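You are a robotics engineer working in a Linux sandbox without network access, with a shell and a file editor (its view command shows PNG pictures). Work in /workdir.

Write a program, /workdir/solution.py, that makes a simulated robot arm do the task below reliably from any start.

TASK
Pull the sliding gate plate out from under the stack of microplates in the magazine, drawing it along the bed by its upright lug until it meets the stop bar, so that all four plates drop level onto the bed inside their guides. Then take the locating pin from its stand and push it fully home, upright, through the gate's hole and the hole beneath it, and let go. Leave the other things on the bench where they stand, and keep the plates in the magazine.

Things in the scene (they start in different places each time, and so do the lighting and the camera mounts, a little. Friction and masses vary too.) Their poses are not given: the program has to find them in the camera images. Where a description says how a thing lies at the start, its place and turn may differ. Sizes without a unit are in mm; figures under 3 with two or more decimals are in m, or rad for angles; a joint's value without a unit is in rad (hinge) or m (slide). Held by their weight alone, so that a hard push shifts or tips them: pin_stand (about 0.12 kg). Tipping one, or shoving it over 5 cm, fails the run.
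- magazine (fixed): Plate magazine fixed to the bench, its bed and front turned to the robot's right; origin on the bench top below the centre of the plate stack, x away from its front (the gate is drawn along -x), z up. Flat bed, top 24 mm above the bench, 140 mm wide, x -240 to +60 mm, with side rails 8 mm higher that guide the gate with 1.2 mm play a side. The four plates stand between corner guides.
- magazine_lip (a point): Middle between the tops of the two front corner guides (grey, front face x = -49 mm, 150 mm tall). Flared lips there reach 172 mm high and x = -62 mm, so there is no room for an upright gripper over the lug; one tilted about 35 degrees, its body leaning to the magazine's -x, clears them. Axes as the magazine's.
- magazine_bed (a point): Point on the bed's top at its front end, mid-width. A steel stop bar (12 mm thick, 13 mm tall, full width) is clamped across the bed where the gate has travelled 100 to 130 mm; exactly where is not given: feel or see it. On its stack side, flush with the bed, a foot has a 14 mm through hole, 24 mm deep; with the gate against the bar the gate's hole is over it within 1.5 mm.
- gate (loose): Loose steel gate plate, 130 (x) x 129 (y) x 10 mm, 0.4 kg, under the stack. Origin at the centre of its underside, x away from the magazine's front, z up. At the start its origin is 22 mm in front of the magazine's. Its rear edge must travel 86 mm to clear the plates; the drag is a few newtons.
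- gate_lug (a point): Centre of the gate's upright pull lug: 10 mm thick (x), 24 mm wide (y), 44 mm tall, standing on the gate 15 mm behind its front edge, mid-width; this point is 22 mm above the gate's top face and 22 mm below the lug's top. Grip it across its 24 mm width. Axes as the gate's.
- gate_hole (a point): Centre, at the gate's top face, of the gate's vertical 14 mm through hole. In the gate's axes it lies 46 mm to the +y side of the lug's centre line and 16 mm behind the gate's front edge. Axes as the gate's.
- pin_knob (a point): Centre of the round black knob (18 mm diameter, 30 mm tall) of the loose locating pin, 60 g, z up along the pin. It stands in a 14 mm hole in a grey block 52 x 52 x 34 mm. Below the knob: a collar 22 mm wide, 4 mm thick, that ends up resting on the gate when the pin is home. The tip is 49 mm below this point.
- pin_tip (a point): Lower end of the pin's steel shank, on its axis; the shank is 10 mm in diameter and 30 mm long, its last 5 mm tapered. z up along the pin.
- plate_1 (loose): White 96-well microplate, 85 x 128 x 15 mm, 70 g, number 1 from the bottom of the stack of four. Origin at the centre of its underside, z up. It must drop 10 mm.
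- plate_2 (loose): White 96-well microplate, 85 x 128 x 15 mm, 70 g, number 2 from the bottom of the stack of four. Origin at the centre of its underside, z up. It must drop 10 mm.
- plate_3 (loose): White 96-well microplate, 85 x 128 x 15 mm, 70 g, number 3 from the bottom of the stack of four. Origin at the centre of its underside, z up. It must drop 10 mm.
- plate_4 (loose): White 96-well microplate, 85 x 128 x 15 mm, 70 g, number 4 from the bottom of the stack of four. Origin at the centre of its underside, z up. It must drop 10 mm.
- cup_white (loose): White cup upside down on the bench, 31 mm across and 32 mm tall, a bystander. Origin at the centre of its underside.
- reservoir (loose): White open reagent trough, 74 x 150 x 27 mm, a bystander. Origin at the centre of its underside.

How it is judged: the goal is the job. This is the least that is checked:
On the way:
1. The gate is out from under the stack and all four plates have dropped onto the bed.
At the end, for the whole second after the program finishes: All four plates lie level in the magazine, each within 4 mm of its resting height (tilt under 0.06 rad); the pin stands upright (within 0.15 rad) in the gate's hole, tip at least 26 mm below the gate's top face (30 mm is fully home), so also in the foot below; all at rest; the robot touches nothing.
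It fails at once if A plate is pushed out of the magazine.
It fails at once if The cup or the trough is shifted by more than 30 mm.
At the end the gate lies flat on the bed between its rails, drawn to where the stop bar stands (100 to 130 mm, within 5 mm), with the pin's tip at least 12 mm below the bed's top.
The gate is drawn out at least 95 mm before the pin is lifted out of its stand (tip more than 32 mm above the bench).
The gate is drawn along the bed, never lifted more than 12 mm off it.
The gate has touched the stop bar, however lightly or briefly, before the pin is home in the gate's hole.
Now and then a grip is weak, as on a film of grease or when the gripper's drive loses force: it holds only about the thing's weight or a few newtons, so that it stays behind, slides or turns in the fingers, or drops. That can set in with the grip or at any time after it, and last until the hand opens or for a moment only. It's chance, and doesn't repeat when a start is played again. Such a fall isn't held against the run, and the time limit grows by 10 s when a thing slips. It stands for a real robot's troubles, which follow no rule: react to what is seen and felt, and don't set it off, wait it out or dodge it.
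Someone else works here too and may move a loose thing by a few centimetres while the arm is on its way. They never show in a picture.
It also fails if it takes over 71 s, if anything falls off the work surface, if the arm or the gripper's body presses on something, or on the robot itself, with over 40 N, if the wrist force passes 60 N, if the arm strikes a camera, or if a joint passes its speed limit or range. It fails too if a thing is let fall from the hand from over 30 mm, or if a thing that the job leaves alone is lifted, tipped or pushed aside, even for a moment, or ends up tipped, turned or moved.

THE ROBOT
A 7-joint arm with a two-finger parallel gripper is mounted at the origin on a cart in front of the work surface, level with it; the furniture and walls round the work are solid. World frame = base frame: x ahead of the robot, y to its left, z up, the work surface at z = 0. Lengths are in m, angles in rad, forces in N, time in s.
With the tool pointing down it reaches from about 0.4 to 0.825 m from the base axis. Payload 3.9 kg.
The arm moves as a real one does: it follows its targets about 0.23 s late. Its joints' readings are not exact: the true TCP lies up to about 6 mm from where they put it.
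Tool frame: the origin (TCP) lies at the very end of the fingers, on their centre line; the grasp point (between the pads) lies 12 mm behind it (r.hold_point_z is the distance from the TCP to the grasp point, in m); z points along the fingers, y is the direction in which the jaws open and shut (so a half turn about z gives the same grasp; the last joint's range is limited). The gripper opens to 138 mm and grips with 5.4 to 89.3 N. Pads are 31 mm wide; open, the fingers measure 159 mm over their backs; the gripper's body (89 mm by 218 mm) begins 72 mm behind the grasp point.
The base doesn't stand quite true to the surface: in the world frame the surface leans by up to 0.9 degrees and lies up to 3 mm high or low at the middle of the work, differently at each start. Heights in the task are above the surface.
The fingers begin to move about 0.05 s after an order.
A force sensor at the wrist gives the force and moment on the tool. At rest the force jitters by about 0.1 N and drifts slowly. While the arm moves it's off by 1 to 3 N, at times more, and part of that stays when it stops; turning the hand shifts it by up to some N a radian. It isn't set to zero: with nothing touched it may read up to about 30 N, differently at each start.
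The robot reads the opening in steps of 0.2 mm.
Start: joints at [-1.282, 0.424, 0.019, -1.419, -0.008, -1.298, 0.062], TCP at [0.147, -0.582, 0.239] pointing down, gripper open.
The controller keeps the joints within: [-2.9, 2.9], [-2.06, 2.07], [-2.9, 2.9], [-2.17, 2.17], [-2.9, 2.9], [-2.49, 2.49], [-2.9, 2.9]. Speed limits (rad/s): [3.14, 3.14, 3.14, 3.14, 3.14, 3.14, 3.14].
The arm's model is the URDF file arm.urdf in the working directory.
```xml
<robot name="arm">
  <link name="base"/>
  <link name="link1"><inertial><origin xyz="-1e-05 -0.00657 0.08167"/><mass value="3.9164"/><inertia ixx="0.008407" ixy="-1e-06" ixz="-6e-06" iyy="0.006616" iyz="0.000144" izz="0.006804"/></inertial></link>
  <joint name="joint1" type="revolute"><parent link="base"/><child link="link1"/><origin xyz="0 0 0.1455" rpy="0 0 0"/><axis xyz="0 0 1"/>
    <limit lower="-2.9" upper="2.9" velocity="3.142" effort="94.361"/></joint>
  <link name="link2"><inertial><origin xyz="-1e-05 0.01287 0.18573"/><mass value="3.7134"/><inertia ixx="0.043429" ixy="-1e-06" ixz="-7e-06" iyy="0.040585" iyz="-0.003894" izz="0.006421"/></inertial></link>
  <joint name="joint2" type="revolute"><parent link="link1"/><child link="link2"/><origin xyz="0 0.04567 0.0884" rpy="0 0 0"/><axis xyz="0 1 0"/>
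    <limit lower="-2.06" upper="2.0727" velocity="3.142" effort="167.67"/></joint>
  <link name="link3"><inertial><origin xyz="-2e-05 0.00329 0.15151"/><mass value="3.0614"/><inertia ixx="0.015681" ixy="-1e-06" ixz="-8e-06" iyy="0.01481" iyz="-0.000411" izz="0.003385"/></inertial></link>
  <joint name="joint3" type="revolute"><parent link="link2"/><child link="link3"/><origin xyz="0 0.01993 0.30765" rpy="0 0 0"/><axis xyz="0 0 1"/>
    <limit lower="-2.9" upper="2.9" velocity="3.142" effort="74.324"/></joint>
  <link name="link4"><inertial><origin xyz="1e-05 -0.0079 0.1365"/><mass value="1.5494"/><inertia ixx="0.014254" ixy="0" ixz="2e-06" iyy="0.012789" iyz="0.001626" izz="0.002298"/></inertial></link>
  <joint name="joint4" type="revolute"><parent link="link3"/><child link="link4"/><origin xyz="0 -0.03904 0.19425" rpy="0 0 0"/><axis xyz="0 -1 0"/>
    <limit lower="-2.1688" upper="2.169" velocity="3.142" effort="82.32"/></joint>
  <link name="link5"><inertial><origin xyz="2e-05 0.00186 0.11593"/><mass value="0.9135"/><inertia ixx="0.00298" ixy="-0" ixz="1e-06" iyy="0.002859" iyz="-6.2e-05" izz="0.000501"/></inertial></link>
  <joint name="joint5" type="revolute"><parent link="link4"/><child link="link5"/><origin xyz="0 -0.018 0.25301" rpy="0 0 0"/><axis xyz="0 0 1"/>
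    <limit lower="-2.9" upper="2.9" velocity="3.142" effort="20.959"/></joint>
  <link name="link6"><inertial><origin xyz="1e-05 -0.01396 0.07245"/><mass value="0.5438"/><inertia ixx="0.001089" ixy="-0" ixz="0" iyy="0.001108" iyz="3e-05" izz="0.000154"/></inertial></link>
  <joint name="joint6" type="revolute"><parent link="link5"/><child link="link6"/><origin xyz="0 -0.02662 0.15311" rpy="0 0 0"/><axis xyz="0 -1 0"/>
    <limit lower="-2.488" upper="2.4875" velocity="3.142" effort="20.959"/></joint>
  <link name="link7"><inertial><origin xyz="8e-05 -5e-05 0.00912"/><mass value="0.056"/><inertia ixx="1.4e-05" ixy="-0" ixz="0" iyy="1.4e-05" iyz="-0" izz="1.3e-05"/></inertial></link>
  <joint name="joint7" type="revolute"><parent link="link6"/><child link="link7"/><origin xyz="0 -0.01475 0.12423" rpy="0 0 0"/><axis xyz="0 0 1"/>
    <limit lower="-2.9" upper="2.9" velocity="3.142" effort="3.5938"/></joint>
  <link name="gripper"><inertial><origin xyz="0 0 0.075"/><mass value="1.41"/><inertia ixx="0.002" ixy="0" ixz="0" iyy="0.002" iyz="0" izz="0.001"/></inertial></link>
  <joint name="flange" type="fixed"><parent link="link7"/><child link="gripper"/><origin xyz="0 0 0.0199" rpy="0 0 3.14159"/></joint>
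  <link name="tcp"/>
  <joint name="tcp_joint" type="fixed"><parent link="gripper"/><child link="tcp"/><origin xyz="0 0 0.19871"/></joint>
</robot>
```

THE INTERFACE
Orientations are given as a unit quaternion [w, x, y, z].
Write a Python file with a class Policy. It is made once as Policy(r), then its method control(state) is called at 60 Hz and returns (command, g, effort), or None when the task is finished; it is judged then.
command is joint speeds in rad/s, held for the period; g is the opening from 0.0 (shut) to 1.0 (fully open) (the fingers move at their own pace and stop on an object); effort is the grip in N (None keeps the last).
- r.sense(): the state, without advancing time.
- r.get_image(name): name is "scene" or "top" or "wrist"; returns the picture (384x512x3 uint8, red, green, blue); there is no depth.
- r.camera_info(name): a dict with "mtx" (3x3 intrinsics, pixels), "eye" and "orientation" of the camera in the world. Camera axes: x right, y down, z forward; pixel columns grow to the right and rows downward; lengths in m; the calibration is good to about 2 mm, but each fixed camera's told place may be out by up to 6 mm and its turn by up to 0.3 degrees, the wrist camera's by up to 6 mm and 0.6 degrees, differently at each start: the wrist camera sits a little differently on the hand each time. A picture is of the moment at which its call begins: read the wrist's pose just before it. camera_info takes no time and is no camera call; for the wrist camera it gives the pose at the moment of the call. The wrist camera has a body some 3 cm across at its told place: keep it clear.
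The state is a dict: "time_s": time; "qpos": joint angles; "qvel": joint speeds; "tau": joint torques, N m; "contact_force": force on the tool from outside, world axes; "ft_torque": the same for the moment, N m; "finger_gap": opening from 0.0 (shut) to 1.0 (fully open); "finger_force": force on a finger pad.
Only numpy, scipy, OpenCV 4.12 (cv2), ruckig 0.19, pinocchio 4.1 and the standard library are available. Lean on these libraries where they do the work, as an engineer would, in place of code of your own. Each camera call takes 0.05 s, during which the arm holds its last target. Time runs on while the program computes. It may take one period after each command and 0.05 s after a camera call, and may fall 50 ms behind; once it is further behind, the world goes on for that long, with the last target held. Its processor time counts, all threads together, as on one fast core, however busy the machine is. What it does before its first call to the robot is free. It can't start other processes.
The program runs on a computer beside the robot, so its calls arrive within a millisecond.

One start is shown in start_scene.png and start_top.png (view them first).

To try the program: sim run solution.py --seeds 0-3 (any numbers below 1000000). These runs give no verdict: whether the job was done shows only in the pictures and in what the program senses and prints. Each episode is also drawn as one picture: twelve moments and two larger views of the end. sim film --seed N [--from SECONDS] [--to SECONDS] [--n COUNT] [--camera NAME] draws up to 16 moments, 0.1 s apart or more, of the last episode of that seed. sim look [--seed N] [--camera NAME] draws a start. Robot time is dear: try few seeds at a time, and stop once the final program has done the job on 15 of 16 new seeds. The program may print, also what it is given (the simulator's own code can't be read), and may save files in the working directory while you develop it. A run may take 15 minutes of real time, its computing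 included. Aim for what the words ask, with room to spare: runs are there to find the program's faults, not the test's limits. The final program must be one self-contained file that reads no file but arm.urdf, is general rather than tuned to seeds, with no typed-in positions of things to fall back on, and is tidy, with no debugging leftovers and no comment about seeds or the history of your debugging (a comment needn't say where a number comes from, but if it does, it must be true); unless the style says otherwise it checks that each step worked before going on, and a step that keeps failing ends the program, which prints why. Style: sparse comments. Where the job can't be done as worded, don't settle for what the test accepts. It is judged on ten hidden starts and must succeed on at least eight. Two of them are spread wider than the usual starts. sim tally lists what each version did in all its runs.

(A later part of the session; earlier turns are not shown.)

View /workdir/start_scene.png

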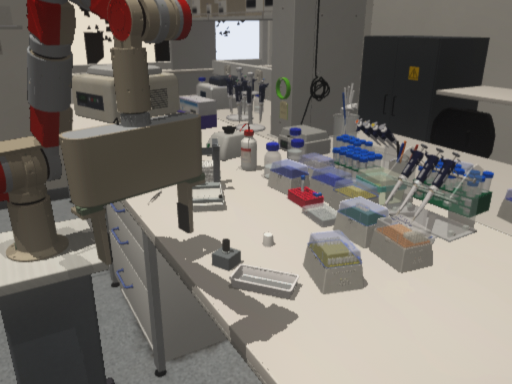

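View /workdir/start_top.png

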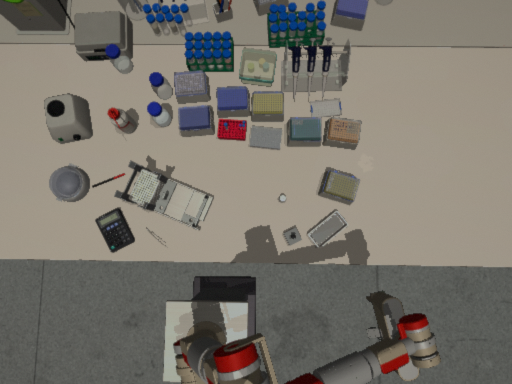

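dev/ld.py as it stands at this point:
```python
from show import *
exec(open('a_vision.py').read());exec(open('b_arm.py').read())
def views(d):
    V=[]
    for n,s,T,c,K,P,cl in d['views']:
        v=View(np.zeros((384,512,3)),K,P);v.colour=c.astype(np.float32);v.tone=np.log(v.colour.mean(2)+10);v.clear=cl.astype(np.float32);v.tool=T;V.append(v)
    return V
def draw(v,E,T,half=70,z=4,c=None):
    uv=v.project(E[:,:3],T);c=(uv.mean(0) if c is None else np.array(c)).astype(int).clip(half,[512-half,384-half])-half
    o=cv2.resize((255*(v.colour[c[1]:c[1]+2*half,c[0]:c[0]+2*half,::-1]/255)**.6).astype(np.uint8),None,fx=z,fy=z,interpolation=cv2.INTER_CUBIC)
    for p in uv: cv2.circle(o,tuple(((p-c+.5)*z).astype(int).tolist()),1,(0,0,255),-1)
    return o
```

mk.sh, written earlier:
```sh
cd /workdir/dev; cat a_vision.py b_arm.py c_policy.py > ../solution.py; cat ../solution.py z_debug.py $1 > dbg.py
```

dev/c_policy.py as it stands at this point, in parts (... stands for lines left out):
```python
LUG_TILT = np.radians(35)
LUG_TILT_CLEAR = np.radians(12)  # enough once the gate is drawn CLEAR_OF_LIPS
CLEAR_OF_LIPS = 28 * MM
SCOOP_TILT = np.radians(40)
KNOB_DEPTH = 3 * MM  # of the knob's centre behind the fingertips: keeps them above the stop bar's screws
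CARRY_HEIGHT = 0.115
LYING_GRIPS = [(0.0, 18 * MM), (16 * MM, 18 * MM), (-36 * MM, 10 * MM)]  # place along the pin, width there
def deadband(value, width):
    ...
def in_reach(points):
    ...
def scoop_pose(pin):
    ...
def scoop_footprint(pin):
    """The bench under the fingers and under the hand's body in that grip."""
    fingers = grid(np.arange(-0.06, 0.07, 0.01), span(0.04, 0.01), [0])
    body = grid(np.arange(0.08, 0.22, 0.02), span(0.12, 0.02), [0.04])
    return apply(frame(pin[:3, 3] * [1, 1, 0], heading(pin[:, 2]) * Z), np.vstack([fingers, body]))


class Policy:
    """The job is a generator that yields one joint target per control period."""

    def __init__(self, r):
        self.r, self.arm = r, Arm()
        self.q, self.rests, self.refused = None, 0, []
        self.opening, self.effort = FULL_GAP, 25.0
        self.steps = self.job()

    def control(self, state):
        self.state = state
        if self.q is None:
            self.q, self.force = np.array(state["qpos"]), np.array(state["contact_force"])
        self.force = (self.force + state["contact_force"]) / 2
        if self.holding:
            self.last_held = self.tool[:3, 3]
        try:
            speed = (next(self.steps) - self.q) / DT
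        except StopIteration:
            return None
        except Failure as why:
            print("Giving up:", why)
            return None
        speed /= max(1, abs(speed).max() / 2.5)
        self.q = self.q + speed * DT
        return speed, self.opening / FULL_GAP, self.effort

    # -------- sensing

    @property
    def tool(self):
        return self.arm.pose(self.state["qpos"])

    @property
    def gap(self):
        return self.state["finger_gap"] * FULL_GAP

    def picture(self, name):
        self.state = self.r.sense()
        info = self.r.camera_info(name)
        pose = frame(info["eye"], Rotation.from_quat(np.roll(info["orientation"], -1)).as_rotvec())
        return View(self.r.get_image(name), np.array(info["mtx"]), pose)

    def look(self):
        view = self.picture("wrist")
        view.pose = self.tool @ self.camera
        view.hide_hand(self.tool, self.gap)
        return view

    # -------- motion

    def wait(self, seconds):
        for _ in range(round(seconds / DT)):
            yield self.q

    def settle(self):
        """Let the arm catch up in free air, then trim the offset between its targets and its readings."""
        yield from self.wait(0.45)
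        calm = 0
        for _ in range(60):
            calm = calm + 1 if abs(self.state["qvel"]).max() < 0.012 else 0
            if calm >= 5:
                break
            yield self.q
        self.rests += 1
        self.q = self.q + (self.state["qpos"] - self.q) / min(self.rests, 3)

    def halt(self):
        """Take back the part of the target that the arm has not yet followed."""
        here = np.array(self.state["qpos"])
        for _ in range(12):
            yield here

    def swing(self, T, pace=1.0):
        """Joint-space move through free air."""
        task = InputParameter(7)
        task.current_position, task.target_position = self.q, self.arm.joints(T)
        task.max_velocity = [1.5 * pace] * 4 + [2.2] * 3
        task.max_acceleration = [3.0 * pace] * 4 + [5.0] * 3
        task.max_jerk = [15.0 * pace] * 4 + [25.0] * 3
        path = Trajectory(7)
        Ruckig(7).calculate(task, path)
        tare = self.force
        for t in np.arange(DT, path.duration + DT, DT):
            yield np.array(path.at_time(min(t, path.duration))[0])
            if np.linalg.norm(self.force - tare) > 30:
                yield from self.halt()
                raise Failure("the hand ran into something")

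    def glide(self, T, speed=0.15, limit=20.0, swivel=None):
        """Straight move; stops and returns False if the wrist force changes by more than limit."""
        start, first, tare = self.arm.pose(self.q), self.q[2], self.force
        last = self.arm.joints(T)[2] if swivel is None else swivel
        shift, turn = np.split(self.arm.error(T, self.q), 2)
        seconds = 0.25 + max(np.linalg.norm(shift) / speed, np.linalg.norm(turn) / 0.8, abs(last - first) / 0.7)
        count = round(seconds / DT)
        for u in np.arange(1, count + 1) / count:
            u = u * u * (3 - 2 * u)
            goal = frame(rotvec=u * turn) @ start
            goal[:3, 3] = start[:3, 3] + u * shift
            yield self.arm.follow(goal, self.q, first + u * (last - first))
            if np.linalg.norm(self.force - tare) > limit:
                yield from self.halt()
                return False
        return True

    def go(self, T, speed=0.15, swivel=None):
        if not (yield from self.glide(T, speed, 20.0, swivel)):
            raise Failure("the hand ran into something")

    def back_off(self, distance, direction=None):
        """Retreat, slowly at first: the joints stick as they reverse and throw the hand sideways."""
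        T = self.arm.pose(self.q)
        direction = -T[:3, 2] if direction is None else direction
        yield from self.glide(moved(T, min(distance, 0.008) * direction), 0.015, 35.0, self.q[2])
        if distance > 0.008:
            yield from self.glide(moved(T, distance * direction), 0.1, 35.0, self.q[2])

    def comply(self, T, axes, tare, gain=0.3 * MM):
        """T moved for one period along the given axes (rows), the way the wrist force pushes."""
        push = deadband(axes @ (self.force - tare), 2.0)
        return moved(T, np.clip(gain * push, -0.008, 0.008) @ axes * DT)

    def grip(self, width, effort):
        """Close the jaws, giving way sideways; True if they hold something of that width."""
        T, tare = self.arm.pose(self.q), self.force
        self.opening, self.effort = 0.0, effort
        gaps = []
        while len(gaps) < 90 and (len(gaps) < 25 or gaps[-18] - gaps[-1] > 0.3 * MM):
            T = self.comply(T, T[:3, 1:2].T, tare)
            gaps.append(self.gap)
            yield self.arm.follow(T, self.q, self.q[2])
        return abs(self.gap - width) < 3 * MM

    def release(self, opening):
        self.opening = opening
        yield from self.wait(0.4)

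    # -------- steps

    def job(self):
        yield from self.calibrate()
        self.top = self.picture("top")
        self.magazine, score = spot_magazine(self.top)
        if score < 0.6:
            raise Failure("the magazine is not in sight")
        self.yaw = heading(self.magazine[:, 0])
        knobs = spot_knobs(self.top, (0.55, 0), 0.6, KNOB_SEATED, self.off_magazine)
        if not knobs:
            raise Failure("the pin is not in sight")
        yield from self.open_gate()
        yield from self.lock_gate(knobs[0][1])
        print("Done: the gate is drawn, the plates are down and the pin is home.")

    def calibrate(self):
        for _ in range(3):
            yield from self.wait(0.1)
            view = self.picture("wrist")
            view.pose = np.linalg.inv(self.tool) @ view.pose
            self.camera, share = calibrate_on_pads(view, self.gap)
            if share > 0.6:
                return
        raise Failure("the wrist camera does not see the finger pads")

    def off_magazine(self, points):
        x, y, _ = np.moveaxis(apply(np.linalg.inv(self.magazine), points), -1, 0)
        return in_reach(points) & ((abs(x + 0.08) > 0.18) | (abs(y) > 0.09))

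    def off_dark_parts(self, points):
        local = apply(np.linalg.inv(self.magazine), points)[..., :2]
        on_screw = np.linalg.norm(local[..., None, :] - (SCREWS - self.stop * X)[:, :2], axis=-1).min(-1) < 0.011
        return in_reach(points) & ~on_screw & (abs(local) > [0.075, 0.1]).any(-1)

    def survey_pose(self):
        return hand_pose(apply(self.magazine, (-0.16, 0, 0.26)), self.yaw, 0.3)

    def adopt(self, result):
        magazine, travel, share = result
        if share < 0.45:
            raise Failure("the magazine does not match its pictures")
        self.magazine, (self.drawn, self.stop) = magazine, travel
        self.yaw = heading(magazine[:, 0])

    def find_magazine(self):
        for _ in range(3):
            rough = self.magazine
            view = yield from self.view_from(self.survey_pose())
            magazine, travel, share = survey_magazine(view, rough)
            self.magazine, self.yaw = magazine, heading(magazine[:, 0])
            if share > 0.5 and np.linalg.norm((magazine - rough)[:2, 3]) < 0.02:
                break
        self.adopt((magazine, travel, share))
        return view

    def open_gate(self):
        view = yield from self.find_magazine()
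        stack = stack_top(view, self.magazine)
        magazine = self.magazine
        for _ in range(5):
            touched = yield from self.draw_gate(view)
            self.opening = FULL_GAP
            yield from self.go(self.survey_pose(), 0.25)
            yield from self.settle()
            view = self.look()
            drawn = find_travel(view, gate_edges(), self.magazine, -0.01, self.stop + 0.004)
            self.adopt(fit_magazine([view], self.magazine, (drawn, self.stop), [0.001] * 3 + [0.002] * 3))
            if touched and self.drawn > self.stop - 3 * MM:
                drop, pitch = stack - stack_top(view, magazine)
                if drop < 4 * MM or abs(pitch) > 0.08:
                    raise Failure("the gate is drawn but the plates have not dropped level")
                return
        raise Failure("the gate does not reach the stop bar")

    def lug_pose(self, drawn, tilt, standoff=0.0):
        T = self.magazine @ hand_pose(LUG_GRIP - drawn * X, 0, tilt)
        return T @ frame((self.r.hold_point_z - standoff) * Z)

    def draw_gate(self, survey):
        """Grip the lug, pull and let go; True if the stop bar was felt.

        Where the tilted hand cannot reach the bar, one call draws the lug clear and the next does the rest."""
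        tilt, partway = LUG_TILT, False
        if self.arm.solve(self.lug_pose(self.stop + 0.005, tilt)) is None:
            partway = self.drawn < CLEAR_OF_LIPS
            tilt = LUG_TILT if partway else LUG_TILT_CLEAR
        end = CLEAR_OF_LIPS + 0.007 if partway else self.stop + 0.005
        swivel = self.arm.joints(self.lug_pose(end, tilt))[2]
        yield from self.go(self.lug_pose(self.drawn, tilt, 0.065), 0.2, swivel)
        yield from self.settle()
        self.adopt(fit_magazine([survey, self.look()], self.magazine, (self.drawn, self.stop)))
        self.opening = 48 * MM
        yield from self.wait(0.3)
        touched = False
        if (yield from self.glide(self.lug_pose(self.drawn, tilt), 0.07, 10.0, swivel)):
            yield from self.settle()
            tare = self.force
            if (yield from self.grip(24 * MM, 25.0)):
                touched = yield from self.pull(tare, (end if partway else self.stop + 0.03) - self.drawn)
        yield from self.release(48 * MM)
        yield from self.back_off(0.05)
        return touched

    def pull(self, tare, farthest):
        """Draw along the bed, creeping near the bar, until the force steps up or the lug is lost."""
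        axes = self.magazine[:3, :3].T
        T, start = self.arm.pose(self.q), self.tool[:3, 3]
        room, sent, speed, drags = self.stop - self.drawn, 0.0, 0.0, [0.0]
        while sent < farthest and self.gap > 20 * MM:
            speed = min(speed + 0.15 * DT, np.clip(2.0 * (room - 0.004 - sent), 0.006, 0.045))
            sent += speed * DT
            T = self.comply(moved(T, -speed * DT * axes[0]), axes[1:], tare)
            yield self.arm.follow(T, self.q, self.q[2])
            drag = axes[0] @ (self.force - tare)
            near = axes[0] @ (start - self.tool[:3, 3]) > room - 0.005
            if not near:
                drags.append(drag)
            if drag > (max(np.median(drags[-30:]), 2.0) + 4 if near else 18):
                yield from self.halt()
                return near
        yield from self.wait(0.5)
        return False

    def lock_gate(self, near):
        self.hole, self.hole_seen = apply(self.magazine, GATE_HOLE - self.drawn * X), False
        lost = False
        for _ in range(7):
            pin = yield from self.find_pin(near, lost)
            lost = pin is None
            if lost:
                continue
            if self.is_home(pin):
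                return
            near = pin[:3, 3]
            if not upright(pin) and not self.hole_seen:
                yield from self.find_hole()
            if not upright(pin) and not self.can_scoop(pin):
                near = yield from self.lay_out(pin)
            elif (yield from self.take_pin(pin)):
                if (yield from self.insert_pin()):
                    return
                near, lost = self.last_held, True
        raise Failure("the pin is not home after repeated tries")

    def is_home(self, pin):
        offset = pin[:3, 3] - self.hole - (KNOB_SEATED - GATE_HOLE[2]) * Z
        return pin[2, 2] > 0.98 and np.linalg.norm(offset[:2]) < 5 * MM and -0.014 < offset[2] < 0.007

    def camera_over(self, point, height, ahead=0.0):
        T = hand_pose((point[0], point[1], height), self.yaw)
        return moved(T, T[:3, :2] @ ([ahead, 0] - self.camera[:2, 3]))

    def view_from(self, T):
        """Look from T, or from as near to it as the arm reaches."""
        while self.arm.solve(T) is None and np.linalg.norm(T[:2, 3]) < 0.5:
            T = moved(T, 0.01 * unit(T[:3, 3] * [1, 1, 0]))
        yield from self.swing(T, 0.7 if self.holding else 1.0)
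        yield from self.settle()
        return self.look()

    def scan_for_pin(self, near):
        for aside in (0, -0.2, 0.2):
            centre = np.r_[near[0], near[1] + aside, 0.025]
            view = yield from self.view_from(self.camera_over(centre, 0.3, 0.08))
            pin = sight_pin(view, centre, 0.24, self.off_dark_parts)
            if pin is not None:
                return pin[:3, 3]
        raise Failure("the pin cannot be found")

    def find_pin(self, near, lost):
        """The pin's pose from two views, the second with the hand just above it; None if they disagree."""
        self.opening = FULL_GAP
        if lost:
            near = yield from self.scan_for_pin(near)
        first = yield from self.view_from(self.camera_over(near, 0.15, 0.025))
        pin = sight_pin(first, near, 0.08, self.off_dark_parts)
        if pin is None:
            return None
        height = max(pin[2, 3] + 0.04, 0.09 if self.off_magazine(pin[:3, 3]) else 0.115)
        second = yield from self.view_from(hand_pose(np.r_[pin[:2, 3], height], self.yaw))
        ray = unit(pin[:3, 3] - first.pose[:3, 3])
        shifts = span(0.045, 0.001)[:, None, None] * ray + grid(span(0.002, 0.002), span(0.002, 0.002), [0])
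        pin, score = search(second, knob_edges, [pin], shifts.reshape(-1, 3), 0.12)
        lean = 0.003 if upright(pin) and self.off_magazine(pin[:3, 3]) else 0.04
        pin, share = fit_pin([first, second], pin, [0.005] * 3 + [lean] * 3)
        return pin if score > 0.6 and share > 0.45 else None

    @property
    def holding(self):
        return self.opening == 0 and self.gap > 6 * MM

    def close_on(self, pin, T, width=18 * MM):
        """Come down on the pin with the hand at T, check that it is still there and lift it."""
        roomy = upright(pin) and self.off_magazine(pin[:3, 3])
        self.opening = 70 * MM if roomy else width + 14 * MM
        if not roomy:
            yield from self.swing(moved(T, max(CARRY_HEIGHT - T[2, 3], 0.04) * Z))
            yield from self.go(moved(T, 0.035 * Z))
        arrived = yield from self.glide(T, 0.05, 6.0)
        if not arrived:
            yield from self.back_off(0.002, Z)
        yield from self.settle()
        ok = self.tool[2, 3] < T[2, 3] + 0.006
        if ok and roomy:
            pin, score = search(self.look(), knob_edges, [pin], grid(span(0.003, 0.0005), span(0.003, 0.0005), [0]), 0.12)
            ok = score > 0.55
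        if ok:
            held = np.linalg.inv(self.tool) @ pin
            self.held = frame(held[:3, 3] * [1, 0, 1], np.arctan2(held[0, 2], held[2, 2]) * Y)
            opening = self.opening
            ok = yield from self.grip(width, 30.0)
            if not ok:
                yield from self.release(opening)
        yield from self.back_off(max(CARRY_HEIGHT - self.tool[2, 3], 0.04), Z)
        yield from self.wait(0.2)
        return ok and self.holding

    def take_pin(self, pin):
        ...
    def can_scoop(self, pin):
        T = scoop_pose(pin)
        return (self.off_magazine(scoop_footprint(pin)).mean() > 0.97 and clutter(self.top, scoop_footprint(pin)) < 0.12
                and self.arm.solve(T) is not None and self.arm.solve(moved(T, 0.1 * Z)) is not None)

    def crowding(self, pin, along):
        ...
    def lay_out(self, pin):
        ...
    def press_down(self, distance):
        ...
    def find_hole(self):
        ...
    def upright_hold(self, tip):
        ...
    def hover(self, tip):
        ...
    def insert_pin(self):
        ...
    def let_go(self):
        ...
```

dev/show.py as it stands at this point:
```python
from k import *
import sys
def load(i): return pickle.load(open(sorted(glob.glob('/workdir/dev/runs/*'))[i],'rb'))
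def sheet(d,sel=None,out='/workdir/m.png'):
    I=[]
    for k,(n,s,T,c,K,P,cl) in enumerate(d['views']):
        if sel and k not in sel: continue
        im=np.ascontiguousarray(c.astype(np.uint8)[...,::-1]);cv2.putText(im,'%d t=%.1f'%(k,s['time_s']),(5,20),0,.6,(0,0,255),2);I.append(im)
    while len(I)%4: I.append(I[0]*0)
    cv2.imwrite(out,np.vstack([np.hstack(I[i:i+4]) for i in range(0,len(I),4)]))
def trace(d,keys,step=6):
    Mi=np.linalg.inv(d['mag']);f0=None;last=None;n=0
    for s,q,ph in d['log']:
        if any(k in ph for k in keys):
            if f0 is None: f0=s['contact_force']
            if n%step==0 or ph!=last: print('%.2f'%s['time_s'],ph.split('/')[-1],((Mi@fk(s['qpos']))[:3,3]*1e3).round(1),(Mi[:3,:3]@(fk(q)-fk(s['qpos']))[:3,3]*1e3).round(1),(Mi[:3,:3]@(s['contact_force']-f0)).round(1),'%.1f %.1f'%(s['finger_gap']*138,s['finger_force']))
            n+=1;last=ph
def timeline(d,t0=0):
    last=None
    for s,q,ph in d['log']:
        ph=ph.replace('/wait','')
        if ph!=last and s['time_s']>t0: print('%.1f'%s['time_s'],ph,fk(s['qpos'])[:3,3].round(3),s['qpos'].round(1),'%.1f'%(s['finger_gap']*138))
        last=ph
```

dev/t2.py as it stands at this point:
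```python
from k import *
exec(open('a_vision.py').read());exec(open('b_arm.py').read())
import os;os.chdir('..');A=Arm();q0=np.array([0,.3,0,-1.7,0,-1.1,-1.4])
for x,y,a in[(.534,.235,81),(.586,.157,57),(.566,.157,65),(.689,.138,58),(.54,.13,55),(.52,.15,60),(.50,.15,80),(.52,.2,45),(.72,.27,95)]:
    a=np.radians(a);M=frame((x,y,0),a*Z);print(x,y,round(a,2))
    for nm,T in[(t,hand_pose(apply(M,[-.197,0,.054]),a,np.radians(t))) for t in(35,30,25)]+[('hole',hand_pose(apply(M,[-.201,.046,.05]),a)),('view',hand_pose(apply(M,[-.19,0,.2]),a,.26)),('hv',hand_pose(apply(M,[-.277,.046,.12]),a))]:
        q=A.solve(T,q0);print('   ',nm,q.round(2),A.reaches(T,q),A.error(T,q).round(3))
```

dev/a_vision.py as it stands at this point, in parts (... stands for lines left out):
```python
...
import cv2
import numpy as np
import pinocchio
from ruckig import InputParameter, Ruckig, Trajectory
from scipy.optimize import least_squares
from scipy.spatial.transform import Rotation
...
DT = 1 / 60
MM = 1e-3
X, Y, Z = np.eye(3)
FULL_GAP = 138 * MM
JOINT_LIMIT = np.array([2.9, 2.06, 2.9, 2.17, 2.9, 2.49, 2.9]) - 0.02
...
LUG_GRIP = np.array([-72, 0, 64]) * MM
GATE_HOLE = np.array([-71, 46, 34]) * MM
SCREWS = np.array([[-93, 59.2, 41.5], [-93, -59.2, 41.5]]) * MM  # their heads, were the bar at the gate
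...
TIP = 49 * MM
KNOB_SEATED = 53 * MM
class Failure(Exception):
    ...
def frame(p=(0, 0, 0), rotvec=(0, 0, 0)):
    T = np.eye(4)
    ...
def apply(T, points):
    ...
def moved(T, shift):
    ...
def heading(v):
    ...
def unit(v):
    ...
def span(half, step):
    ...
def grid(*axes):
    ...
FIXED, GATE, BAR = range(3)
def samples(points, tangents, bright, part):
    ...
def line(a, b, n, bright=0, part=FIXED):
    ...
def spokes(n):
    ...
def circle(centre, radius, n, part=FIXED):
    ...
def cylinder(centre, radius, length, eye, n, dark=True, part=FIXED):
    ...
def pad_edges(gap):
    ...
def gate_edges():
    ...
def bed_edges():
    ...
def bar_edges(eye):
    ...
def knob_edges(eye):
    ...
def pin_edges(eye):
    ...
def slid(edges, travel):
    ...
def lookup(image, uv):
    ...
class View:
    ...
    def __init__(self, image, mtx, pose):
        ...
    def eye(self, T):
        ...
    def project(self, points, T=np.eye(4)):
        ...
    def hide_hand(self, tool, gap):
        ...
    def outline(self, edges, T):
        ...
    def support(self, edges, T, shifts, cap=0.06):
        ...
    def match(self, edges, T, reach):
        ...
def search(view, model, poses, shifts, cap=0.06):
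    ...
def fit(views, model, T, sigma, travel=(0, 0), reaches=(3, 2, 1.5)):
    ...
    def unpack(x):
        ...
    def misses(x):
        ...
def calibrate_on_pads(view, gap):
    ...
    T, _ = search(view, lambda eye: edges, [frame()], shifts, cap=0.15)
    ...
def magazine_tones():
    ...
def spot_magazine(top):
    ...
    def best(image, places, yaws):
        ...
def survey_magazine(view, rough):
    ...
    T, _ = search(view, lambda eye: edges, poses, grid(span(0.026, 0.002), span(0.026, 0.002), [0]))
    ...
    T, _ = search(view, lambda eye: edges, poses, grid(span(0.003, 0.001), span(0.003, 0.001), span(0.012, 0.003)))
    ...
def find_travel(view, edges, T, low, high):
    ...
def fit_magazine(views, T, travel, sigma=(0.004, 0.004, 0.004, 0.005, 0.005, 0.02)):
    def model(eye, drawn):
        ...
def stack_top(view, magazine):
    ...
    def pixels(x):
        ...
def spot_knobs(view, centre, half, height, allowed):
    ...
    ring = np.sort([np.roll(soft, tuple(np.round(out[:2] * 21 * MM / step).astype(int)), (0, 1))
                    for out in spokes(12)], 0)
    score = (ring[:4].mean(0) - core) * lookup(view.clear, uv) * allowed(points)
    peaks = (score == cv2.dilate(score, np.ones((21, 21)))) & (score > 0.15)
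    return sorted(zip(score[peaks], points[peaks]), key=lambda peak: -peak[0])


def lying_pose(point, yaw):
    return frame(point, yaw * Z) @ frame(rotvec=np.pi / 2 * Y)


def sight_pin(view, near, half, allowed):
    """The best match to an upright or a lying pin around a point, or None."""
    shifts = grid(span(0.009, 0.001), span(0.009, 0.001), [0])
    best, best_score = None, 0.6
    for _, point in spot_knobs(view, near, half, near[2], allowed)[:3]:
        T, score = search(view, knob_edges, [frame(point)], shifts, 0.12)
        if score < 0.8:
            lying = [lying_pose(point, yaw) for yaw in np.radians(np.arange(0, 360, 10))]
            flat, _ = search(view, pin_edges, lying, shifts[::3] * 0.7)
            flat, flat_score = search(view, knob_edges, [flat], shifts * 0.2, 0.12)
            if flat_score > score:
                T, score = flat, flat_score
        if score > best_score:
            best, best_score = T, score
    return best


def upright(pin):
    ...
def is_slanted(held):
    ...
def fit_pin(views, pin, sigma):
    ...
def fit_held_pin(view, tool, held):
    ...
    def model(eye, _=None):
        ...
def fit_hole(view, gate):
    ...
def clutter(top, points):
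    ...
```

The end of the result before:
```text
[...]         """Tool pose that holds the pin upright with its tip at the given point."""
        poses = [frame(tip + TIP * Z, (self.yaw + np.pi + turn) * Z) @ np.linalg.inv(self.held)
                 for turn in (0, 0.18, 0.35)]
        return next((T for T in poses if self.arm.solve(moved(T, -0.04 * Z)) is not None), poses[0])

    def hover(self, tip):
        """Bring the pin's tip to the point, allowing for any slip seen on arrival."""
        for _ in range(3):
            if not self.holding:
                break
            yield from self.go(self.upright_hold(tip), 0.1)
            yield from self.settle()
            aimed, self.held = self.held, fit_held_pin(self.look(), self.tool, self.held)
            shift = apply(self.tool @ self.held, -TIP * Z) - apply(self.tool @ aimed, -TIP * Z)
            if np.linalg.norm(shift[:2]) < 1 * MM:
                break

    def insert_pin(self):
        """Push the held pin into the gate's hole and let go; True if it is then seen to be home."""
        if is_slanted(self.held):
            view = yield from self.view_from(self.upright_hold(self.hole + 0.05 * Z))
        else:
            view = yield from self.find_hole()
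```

```bash
cd /workdir/dev; python3 - <<'E'
s=open('c_policy.py').read()
s=s.replace('''            pin, score = search(self.look(), knob_edges, [pin], grid(span(0.003, 0.0005), span(0.003, 0.0005), [0]), 0.12)
''','''            shifts = grid(span(0.003, 0.0005), span(0.003, 0.0005), [0])
            pin, score = search(self.look(), knob_edges, [pin], shifts, 0.12)
''')
s=s.replace('''        T = scoop_pose(pin)
        return (self.off_magazine(scoop_footprint(pin)).mean() > 0.97 and clutter(self.top, scoop_footprint(pin)) < 0.12
''','''        T, footprint = scoop_pose(pin), scoop_footprint(pin)
        return (self.off_magazine(footprint).mean() > 0.97 and clutter(self.top, footprint) < 0.12
''')
h='''    @property
    def holding(self):
        return self.opening == 0 and self.gap > 6 * MM

'''
s=s.replace(h,'').replace('    def picture(',h+'    def picture(')
open('c_policy.py','w').write(s)
E
sh mk.sh; cat > t5.py <<'E'
from ld import *
exec(open('c_policy.py').read())
seen=set()
for k in range(len(glob.glob('/workdir/dev/runs/*'))):
    d=load(k);key=tuple(d['mag'][:2,3].round(2))
    if key in seen: continue
    seen.add(key);v=views(d)[1];p=Policy.__new__(Policy);p.magazine,s=spot_magazine(v)
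    print(round(s,2),[(round(float(a),2),b[:2]) for a,b in spot_knobs(v,(.55,0),.6,.053,p.off_magazine)[:3]])
E
python3 t5.py
```

```text
0.95 [(0.74, array([ 0.446, -0.202])), (0.37, array([ 0.176, -0.6  ])), (0.31, array([0.59 , 0.442]))]
0.93 [(0.61, array([ 0.64 , -0.182])), (0.37, array([0.6  , 0.442])), (0.31, array([ 0.44 , -0.342]))]
0.94 [(0.58, array([ 0.388, -0.336])), (0.34, array([0.59 , 0.432])), (0.31, array([0.492, 0.338]))]
0.93 [(0.72, array([ 0.646, -0.23 ])), (0.47, array([ 0.192, -0.6  ])), (0.36, array([ 0.03, -0.6 ]))]
0.92 [(0.79, array([ 0.586, -0.306])), (0.3, array([0.59 , 0.436])), (0.29, array([-0.048, -0.526]))]
0.92 [(0.45, array([ 0.478, -0.188])), (0.29, array([0.592, 0.434])), (0.23, array([0.634, 0.338]))]
0.93 [(0.64, array([ 0.486, -0.182])), (0.37, array([0.594, 0.44 ])), (0.29, array([0.494, 0.346]))]
0.94 [(0.77, array([ 0.394, -0.376])), (0.39, array([0.6  , 0.436])), (0.34, array([ 0.594, -0.232]))]
0.93 [(0.39, array([ 0.596, -0.152])), (0.25, array([0.6  , 0.438])), (0.21, array([ 0.186, -0.6  ]))]
0.94 [(0.58, array([ 0.566, -0.354])), (0.25, array([ 0.184, -0.6  ])), (0.22, array([ 0.002, -0.596]))]
0.89 [(0.7, array([ 0.42 , -0.408])), (0.41, array([0.582, 0.43 ])), (0.33, array([0.622, 0.336]))]
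0.93 [(0.69, array([ 0.646, -0.304])), (0.51, array([ 0.194, -0.6  ])), (0.3, array([0.594, 0.44 ]))]
0.92 [(0.46, array([ 0.56 , -0.196])), (0.28, array([0.592, 0.442])), (0.24, array([ 0.026, -0.6  ]))]
0.92 [(0.71, array([ 0.404, -0.338])), (0.38, array([0.59 , 0.428])), (0.3, array([ 0.59 , -0.236]))]
0.94 [(0.71, array([ 0.54 , -0.368])), (0.4, array([0.588, 0.44 ])), (0.3, array([0.488, 0.348]))]
0.92 [(0.46, array([ 0.37 , -0.298])), (0.36, array([ 0.184, -0.6  ])), (0.27, array([0.59 , 0.442]))]
```

```bash
cd /workdir/dev; python3 - <<'E'
s=open('a_vision.py').read()
s=s.replace('''def lying_pose(''','''def spot_stand(top, allowed):
    """Rough place of the knob: the dark blob best framed by the stand's square, or None."""
    corners = np.array([(26, 26, -19), (-26, 26, -19), (-26, -26, -19), (26, -26, -19)])
    square = np.vstack([line(0.85 * a + 0.15 * b, 0.15 * a + 0.85 * b, 8, unit((a + b) * [1, 1, 0]))
                        for a, b in zip(corners, np.roll(corners, 1, 0))])
    shifts = grid(span(0.004, 0.002), span(0.004, 0.002), [0])
    best, best_score = None, 0.5
    for score, point in spot_knobs(top, (0.55, 0), 0.6, KNOB_SEATED, allowed)[:12]:
        poses = [frame(point, yaw * Z) for yaw in np.radians(np.arange(0, 90, 10))]
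        score += search(top, lambda _: square, poses, shifts)[1]
        if score > best_score:
            best, best_score = point, score
    return best


def lying_pose(''')
open('a_vision.py','w').write(s)
s=open('c_policy.py').read()
a='''        knobs = spot_knobs(self.top, (0.55, 0), 0.6, KNOB_SEATED, self.off_magazine)
        if not knobs:
'''
assert a in s
s=s.replace(a,'''        hand = self.tool[:2, 3]
        knob = spot_stand(self.top, lambda p: self.off_magazine(p) & (np.linalg.norm(p[..., :2] - hand, axis=-1) > 0.15))
        if knob is None:
'''.replace("        knob = spot_stand(self.top, lambda p: self.off_magazine(p) & (np.linalg.norm(p[..., :2] - hand, axis=-1) > 0.15))","        knob = spot_stand(self.top, lambda points: self.off_magazine(points)\n                          & (np.linalg.norm(points[..., :2] - hand, axis=-1) > 0.15))")).replace("knobs[0][1]","knob")
open('c_policy.py','w').write(s)
E
sh mk.sh; cat > t5.py <<'E'
from ld import *
exec(open('c_policy.py').read())
src=open('a_vision.py').read();src=src[src.index('def spot_stand'):src.index('def lying_pose')].replace("        if score > best_score:","        S.append((round(float(score),2),point[:2]))\n        if score > best_score:");exec(src)
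seen=set()
for k in range(len(glob.glob('/workdir/dev/runs/*'))):
    d=load(k);key=tuple(d['mag'][:2,3].round(2))
    if key in seen: continue
    seen.add(key);v=views(d)[1];p=Policy.__new__(Policy);p.magazine=d['mag'];S=[]
    spot_stand(v,lambda q:p.off_magazine(q)&(np.linalg.norm(q[...,:2]-[.147,-.58],axis=-1)>.15));print(sorted(S,key=lambda a:-a[0])[:3])
E
python3 t5.py
```

```text
[(1.74, array([ 0.446, -0.202])), (0.82, array([-0.022, -0.6  ])), (0.69, array([ 0.64 , -0.446]))]
[(1.51, array([ 0.64 , -0.182])), (0.82, array([0.496, 0.346])), (0.82, array([0.374, 0.338]))]
[(1.51, array([ 0.388, -0.336])), (0.98, array([0.82 , 0.098])), (0.93, array([0.83, 0.01]))]
[(1.71, array([ 0.646, -0.23 ])), (0.84, array([ 0.64 , -0.452])), (0.81, array([ 0.54 , -0.536]))]
[(1.79, array([ 0.586, -0.306])), (0.91, array([-0.022, -0.6  ])), (0.79, array([-0.048, -0.526]))]
[(1.44, array([ 0.478, -0.188])), (0.76, array([0.452, 0.42 ])), (0.67, array([0.492, 0.342]))]
[(1.64, array([ 0.486, -0.182])), (1.0, array([0.824, 0.092])), (0.77, array([0.494, 0.346]))]
[(1.73, array([ 0.394, -0.376])), (0.98, array([ 0.554, -0.53 ])), (0.75, array([0.6  , 0.436]))]
[(1.39, array([ 0.596, -0.152])), (0.65, array([-0.012, -0.588])), (0.63, array([0.498, 0.346]))]
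[(1.58, array([ 0.566, -0.354])), (0.71, array([-0.004, -0.596])), (0.62, array([0.494, 0.348]))]
[(1.7, array([ 0.42 , -0.408])), (0.82, array([0.582, 0.43 ])), (0.79, array([0.36, 0.33]))]
[(1.69, array([ 0.646, -0.304])), (0.81, array([ 0.542, -0.534])), (0.79, array([ 0.644, -0.45 ]))]
[(1.42, array([ 0.56 , -0.196])), (0.72, array([ 0.542, -0.532])), (0.61, array([0.592, 0.442]))]
[(1.71, array([ 0.404, -0.338])), (0.72, array([0.59 , 0.428])), (0.72, array([0.488, 0.338]))]
[(1.69, array([ 0.54 , -0.368])), (0.88, array([0.82 , 0.104])), (0.87, array([ 0.648, -0.448]))]
[(1.46, array([ 0.37 , -0.298])), (0.72, array([-0.002, -0.598])), (0.67, array([0.454, 0.424]))]
```

```bash
cd /workdir; sim run solution.py --seeds 100-107 | sed 's/(forces smoothed.*limit)//'
```

```text
seed 100: ran (35.0 s, 1.02 s of it while the program computed)
  peaks : {'wrist_N': 8.3, 'joint_speed': 0.5}
  printed:
    Done: the gate is drawn, the plates are down and the pin is home.
seed 101: ran (36.2 s, 0.78 s of it while the program computed)
  peaks : {'wrist_N': 8.57, 'joint_speed': 0.51}
  printed:
    Done: the gate is drawn, the plates are down and the pin is home.
seed 102: ran (44.45 s, 1.2 s of it while the program computed)
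  peaks : {'wrist_N': 9.27, 'joint_speed': 0.51}
  printed:
    Done: the gate is drawn, the plates are down and the pin is home.
seed 103: ran (33.93 s, 0.68 s of it while the program computed)
  peaks : {'wrist_N': 8.03, 'joint_speed': 0.64}
  printed:
    Done: the gate is drawn, the plates are down and the pin is home.
seed 104: ran (35.3 s, 0.67 s of it while the program computed)
  peaks : {'wrist_N': 8.53, 'joint_speed': 0.51}
  printed:
    Done: the gate is drawn, the plates are down and the pin is home.
seed 105: ran (35.22 s, 0.82 s of it while the program computed)
  peaks : {'wrist_N': 9.54, 'joint_speed': 0.56}
  printed:
    Done: the gate is drawn, the plates are down and the pin is home.
seed 106: ran (43.88 s, 0.7 s of it while the program computed)
  peaks : {'wrist_N': 9.0, 'joint_speed': 0.51}
  printed:
    Done: the gate is drawn, the plates are down and the pin is home.
seed 107: ran (43.53 s, 0.99 s of it while the program computed)
  peaks : {'wrist_N': 9.0, 'joint_speed': 0.61}
  printed:
    Done: the gate is drawn, the plates are down and the pin is home.
seed 100 drawn, picture: /workdir/pics/film_40_100.png
seed 101 drawn, picture: /workdir/pics/film_40_101.png
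seed 102 drawn, picture: /workdir/pics/film_40_102.png
seed 103 drawn, picture: /workdir/pics/film_40_103.png
seed 104 drawn, picture: /workdir/pics/film_40_104.png
seed 105 drawn, picture: /workdir/pics/film_40_105.png
seed 106 drawn, picture: /workdir/pics/film_40_106.png
seed 107 drawn, picture: /workdir/pics/film_40_107.png
8 run
```

```bash
cd /workdir; for s in 102 106 107; do sim film --seed $s --from 8 --to 38 --n 16 --camera wrist; done; python3 -c "
import cv2,numpy as np,glob
I=[cv2.imread(sorted(glob.glob(f'pics/part_*_{s}.png'))[-1]) for s in(102,106,107)];print(I[0].shape)
cv2.imwrite('m.png',np.hstack([cv2.resize(i,None,fx=.6,fy=.6,interpolation=cv2.INTER_AREA) for i in I]))"
```

View /workdir/m.png

```text
picture: /workdir/pics/part_3_102.png
picture: /workdir/pics/part_4_106.png
picture: /workdir/pics/part_5_107.png
(900, 1200, 3)
```

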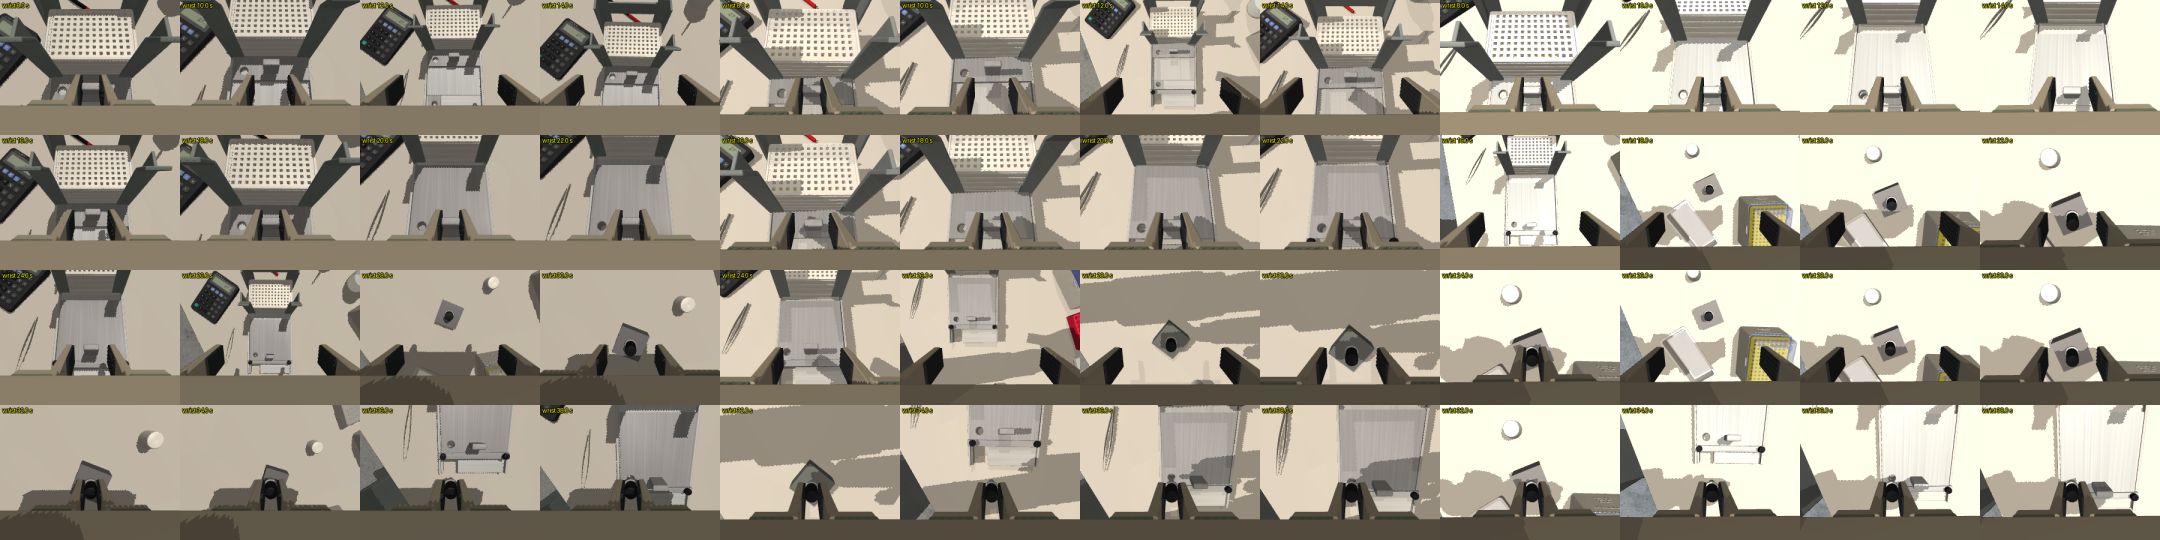

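```bash
cd /workdir; sim run solution.py --seeds 108-115 | sed 's/(forces smoothed.*limit)//' | grep -v picture:; python3 -c "
import cv2,numpy as np,glob
I=[cv2.imread(sorted(glob.glob(f'pics/film_*_{s}.png'))[-1])[675:] for s in range(100,116)]
I=[cv2.resize(i,None,fx=.55,fy=.55,interpolation=cv2.INTER_AREA) for i in I]+[]
I+=[I[0]*0]*2
cv2.imwrite('m.png',np.vstack([np.hstack(I[i:i+3]) for i in range(0,18,3)]))"
```

View /workdir/m.png

```text
seed 108: ran (34.22 s, 0.73 s of it while the program computed)
  peaks : {'wrist_N': 8.65, 'joint_speed': 0.63}
  printed:
    Done: the gate is drawn, the plates are down and the pin is home.
seed 109: ran (36.09 s, 0.79 s of it while the program computed)
  peaks : {'wrist_N': 9.66, 'joint_speed': 0.55}
  printed:
    Done: the gate is drawn, the plates are down and the pin is home.
seed 110: ran (35.31 s, 0.86 s of it while the program computed)
  peaks : {'wrist_N': 8.95, 'joint_speed': 0.5}
  printed:
    Done: the gate is drawn, the plates are down and the pin is home.
seed 111: ran (36.06 s, 0.74 s of it while the program computed)
  peaks : {'wrist_N': 10.87, 'joint_speed': 0.57}
  printed:
    Done: the gate is drawn, the plates are down and the pin is home.
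seed 112: ran (38.43 s, 0.7 s of it while the program computed)
  peaks : {'wrist_N': 9.11, 'joint_speed': 0.51}
  printed:
    Done: the gate is drawn, the plates are down and the pin is home.
seed 113: ran (35.22 s, 1.13 s of it while the program computed)
  peaks : {'wrist_N': 8.18, 'joint_speed': 0.54}
  printed:
    Done: the gate is drawn, the plates are down and the pin is home.
seed 114: ran (35.57 s, 0.82 s of it while the program computed)
  peaks : {'wrist_N': 8.04, 'joint_speed': 0.7}
  printed:
    Done: the gate is drawn, the plates are down and the pin is home.
seed 115: ran (35.41 s, 0.76 s of it while the program computed)
  peaks : {'wrist_N': 9.72, 'joint_speed': 0.58}
  printed:
    Done: the gate is drawn, the plates are down and the pin is home.
8 run
```

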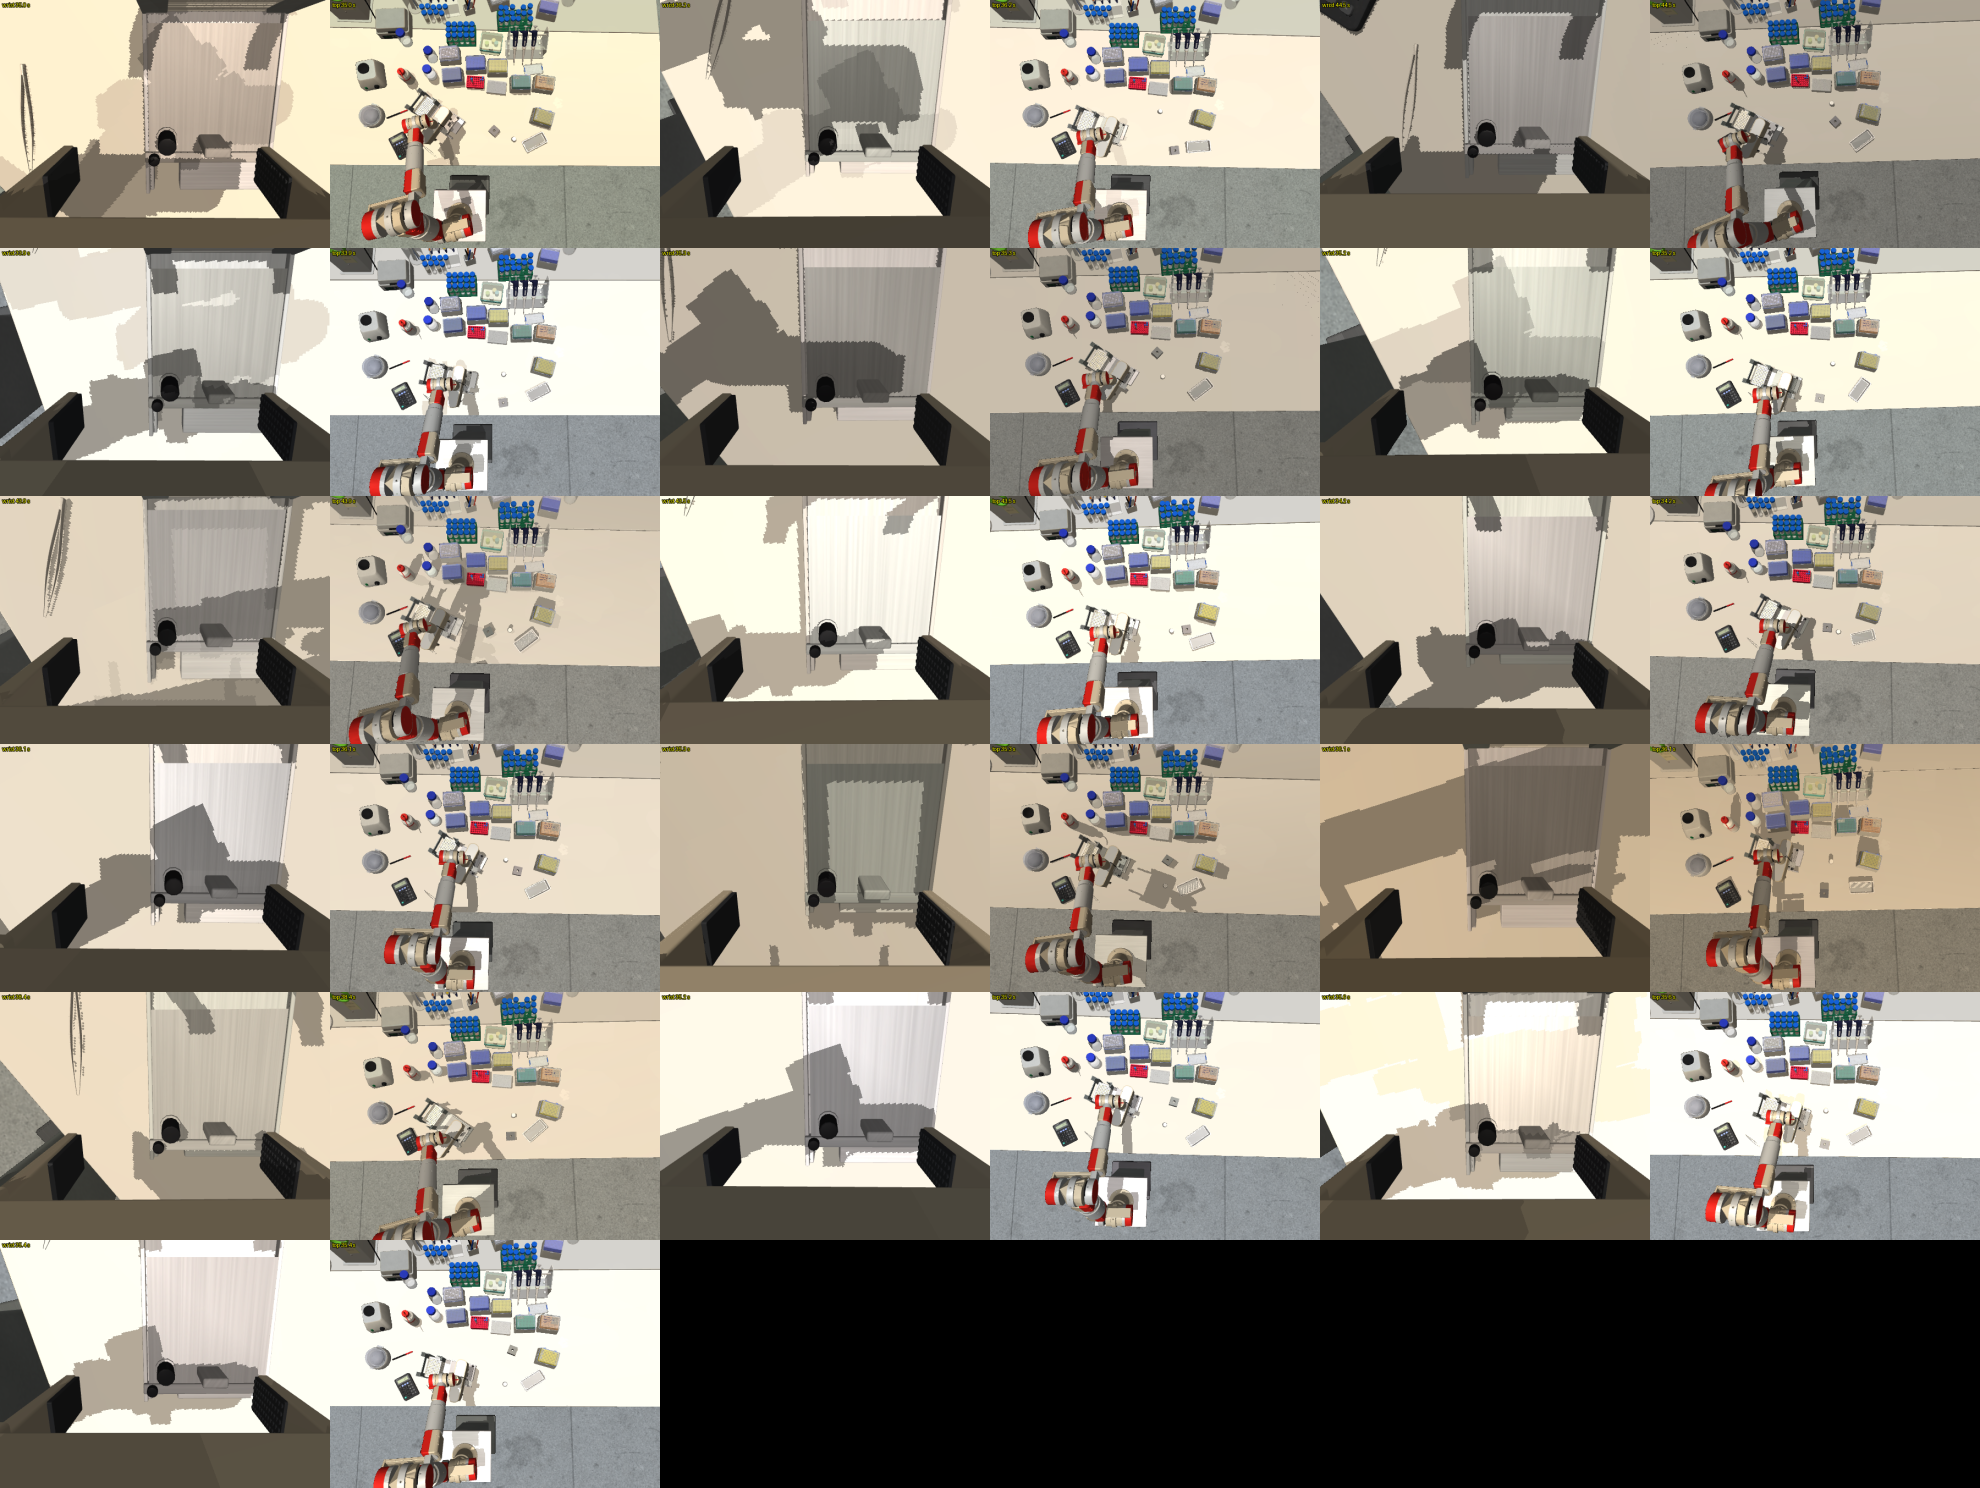

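```bash
cd /workdir; sim tally solution.py | tail -8; grep -n -i -E "seed|debug|note\(|pickle|open\(" solution.py; wc -l solution.py; cd dev; python3 -c "
from ld import *
import os
exec(open('c_policy.py').read());os.chdir('..')
for k in range(len(glob.glob('/workdir/dev/runs/*'))):
    d=load(k)
    if abs(d['mag'][1,3]-.14)<.004 and abs(d['mag'][0,3]-.642)<.004 or k==6:
        p=Policy(None);p.magazine=d['mag'];p.top=views(d)[1];p.q=np.array([0,.3,0,-1.7,0,-1.1,-1.2]);p.force=np.zeros(3)
        P=lying_pose((.4587,-.0251,.0177),1.05);print([(g,p.crowding(P,g[0]).round(2)) for g in LYING_GRIPS],next(p.lay_out(P)).shape,p.opening)
"
```

```text
version 4, dev/dbg.py: 1 runs, on seeds 1; peak wrist force 11 N, highest fall 2 mm, largest shift of a thing to be left alone 2 mm
version 5, dev/dbg.py: 4 runs, on seeds 2-5; peak wrist force 25 N, highest fall 9 mm, largest shift of a thing to be left alone 5 mm
version 6, dev/dbg.py: 2 runs, on seeds 6-7; peak wrist force 9 N, highest fall 59 mm, largest shift of a thing to be left alone 3 mm
version 7, dev/dbg.py: 2 runs, on seeds 6-7; peak wrist force 10 N, highest fall 52 mm, largest shift of a thing to be left alone 2 mm
version 8, dev/dbg.py: 3 runs, on seeds 7-9; peak wrist force 20 N, highest fall 44 mm, largest shift of a thing to be left alone 6 mm
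version 9, dev/dbg.py: 8 runs, on seeds 10-17; peak wrist force 11 N, highest fall 2 mm, largest shift of a thing to be left alone 3 mm
version 10, dev/dbg.py: 2 runs, on seeds 10-11; peak wrist force 10 N, highest fall 2 mm, largest shift of a thing to be left alone 2 mm
version 11, solution.py as it stands: 16 runs, on seeds 100-115; peak wrist force 11 N, highest fall 2 mm, largest shift of a thing to be left alone 2 mm
1003 solution.py
[((0.0, 0.018000000000000002), np.float64(0.66)), ((0.016, 0.018000000000000002), np.float64(1.0)), ((-0.036000000000000004, 0.01), np.float64(0.0))] (7,) 0.024
```

```bash
cd /workdir; sim tally | head -5
```

```text
version 1, dev/p0.py: 1 runs, on seeds 1; peak wrist force 3 N, highest fall 0 mm, largest shift of a thing to be left alone 0 mm
version 2, dev/p1.py: 1 runs, on seeds 1; peak wrist force 6 N, highest fall 0 mm, largest shift of a thing to be left alone 0 mm
version 3, dev/p0.py: 8 runs, on seeds 2-9; peak wrist force 3 N, highest fall 0 mm, largest shift of a thing to be left alone 0 mm
version 4, dev/dbg.py: 1 runs, on seeds 1; peak wrist force 11 N, highest fall 2 mm, largest shift of a thing to be left alone 2 mm
version 5, dev/dbg.py: 4 runs, on seeds 2-5; peak wrist force 25 N, highest fall 9 mm, largest shift of a thing to be left alone 5 mm
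```

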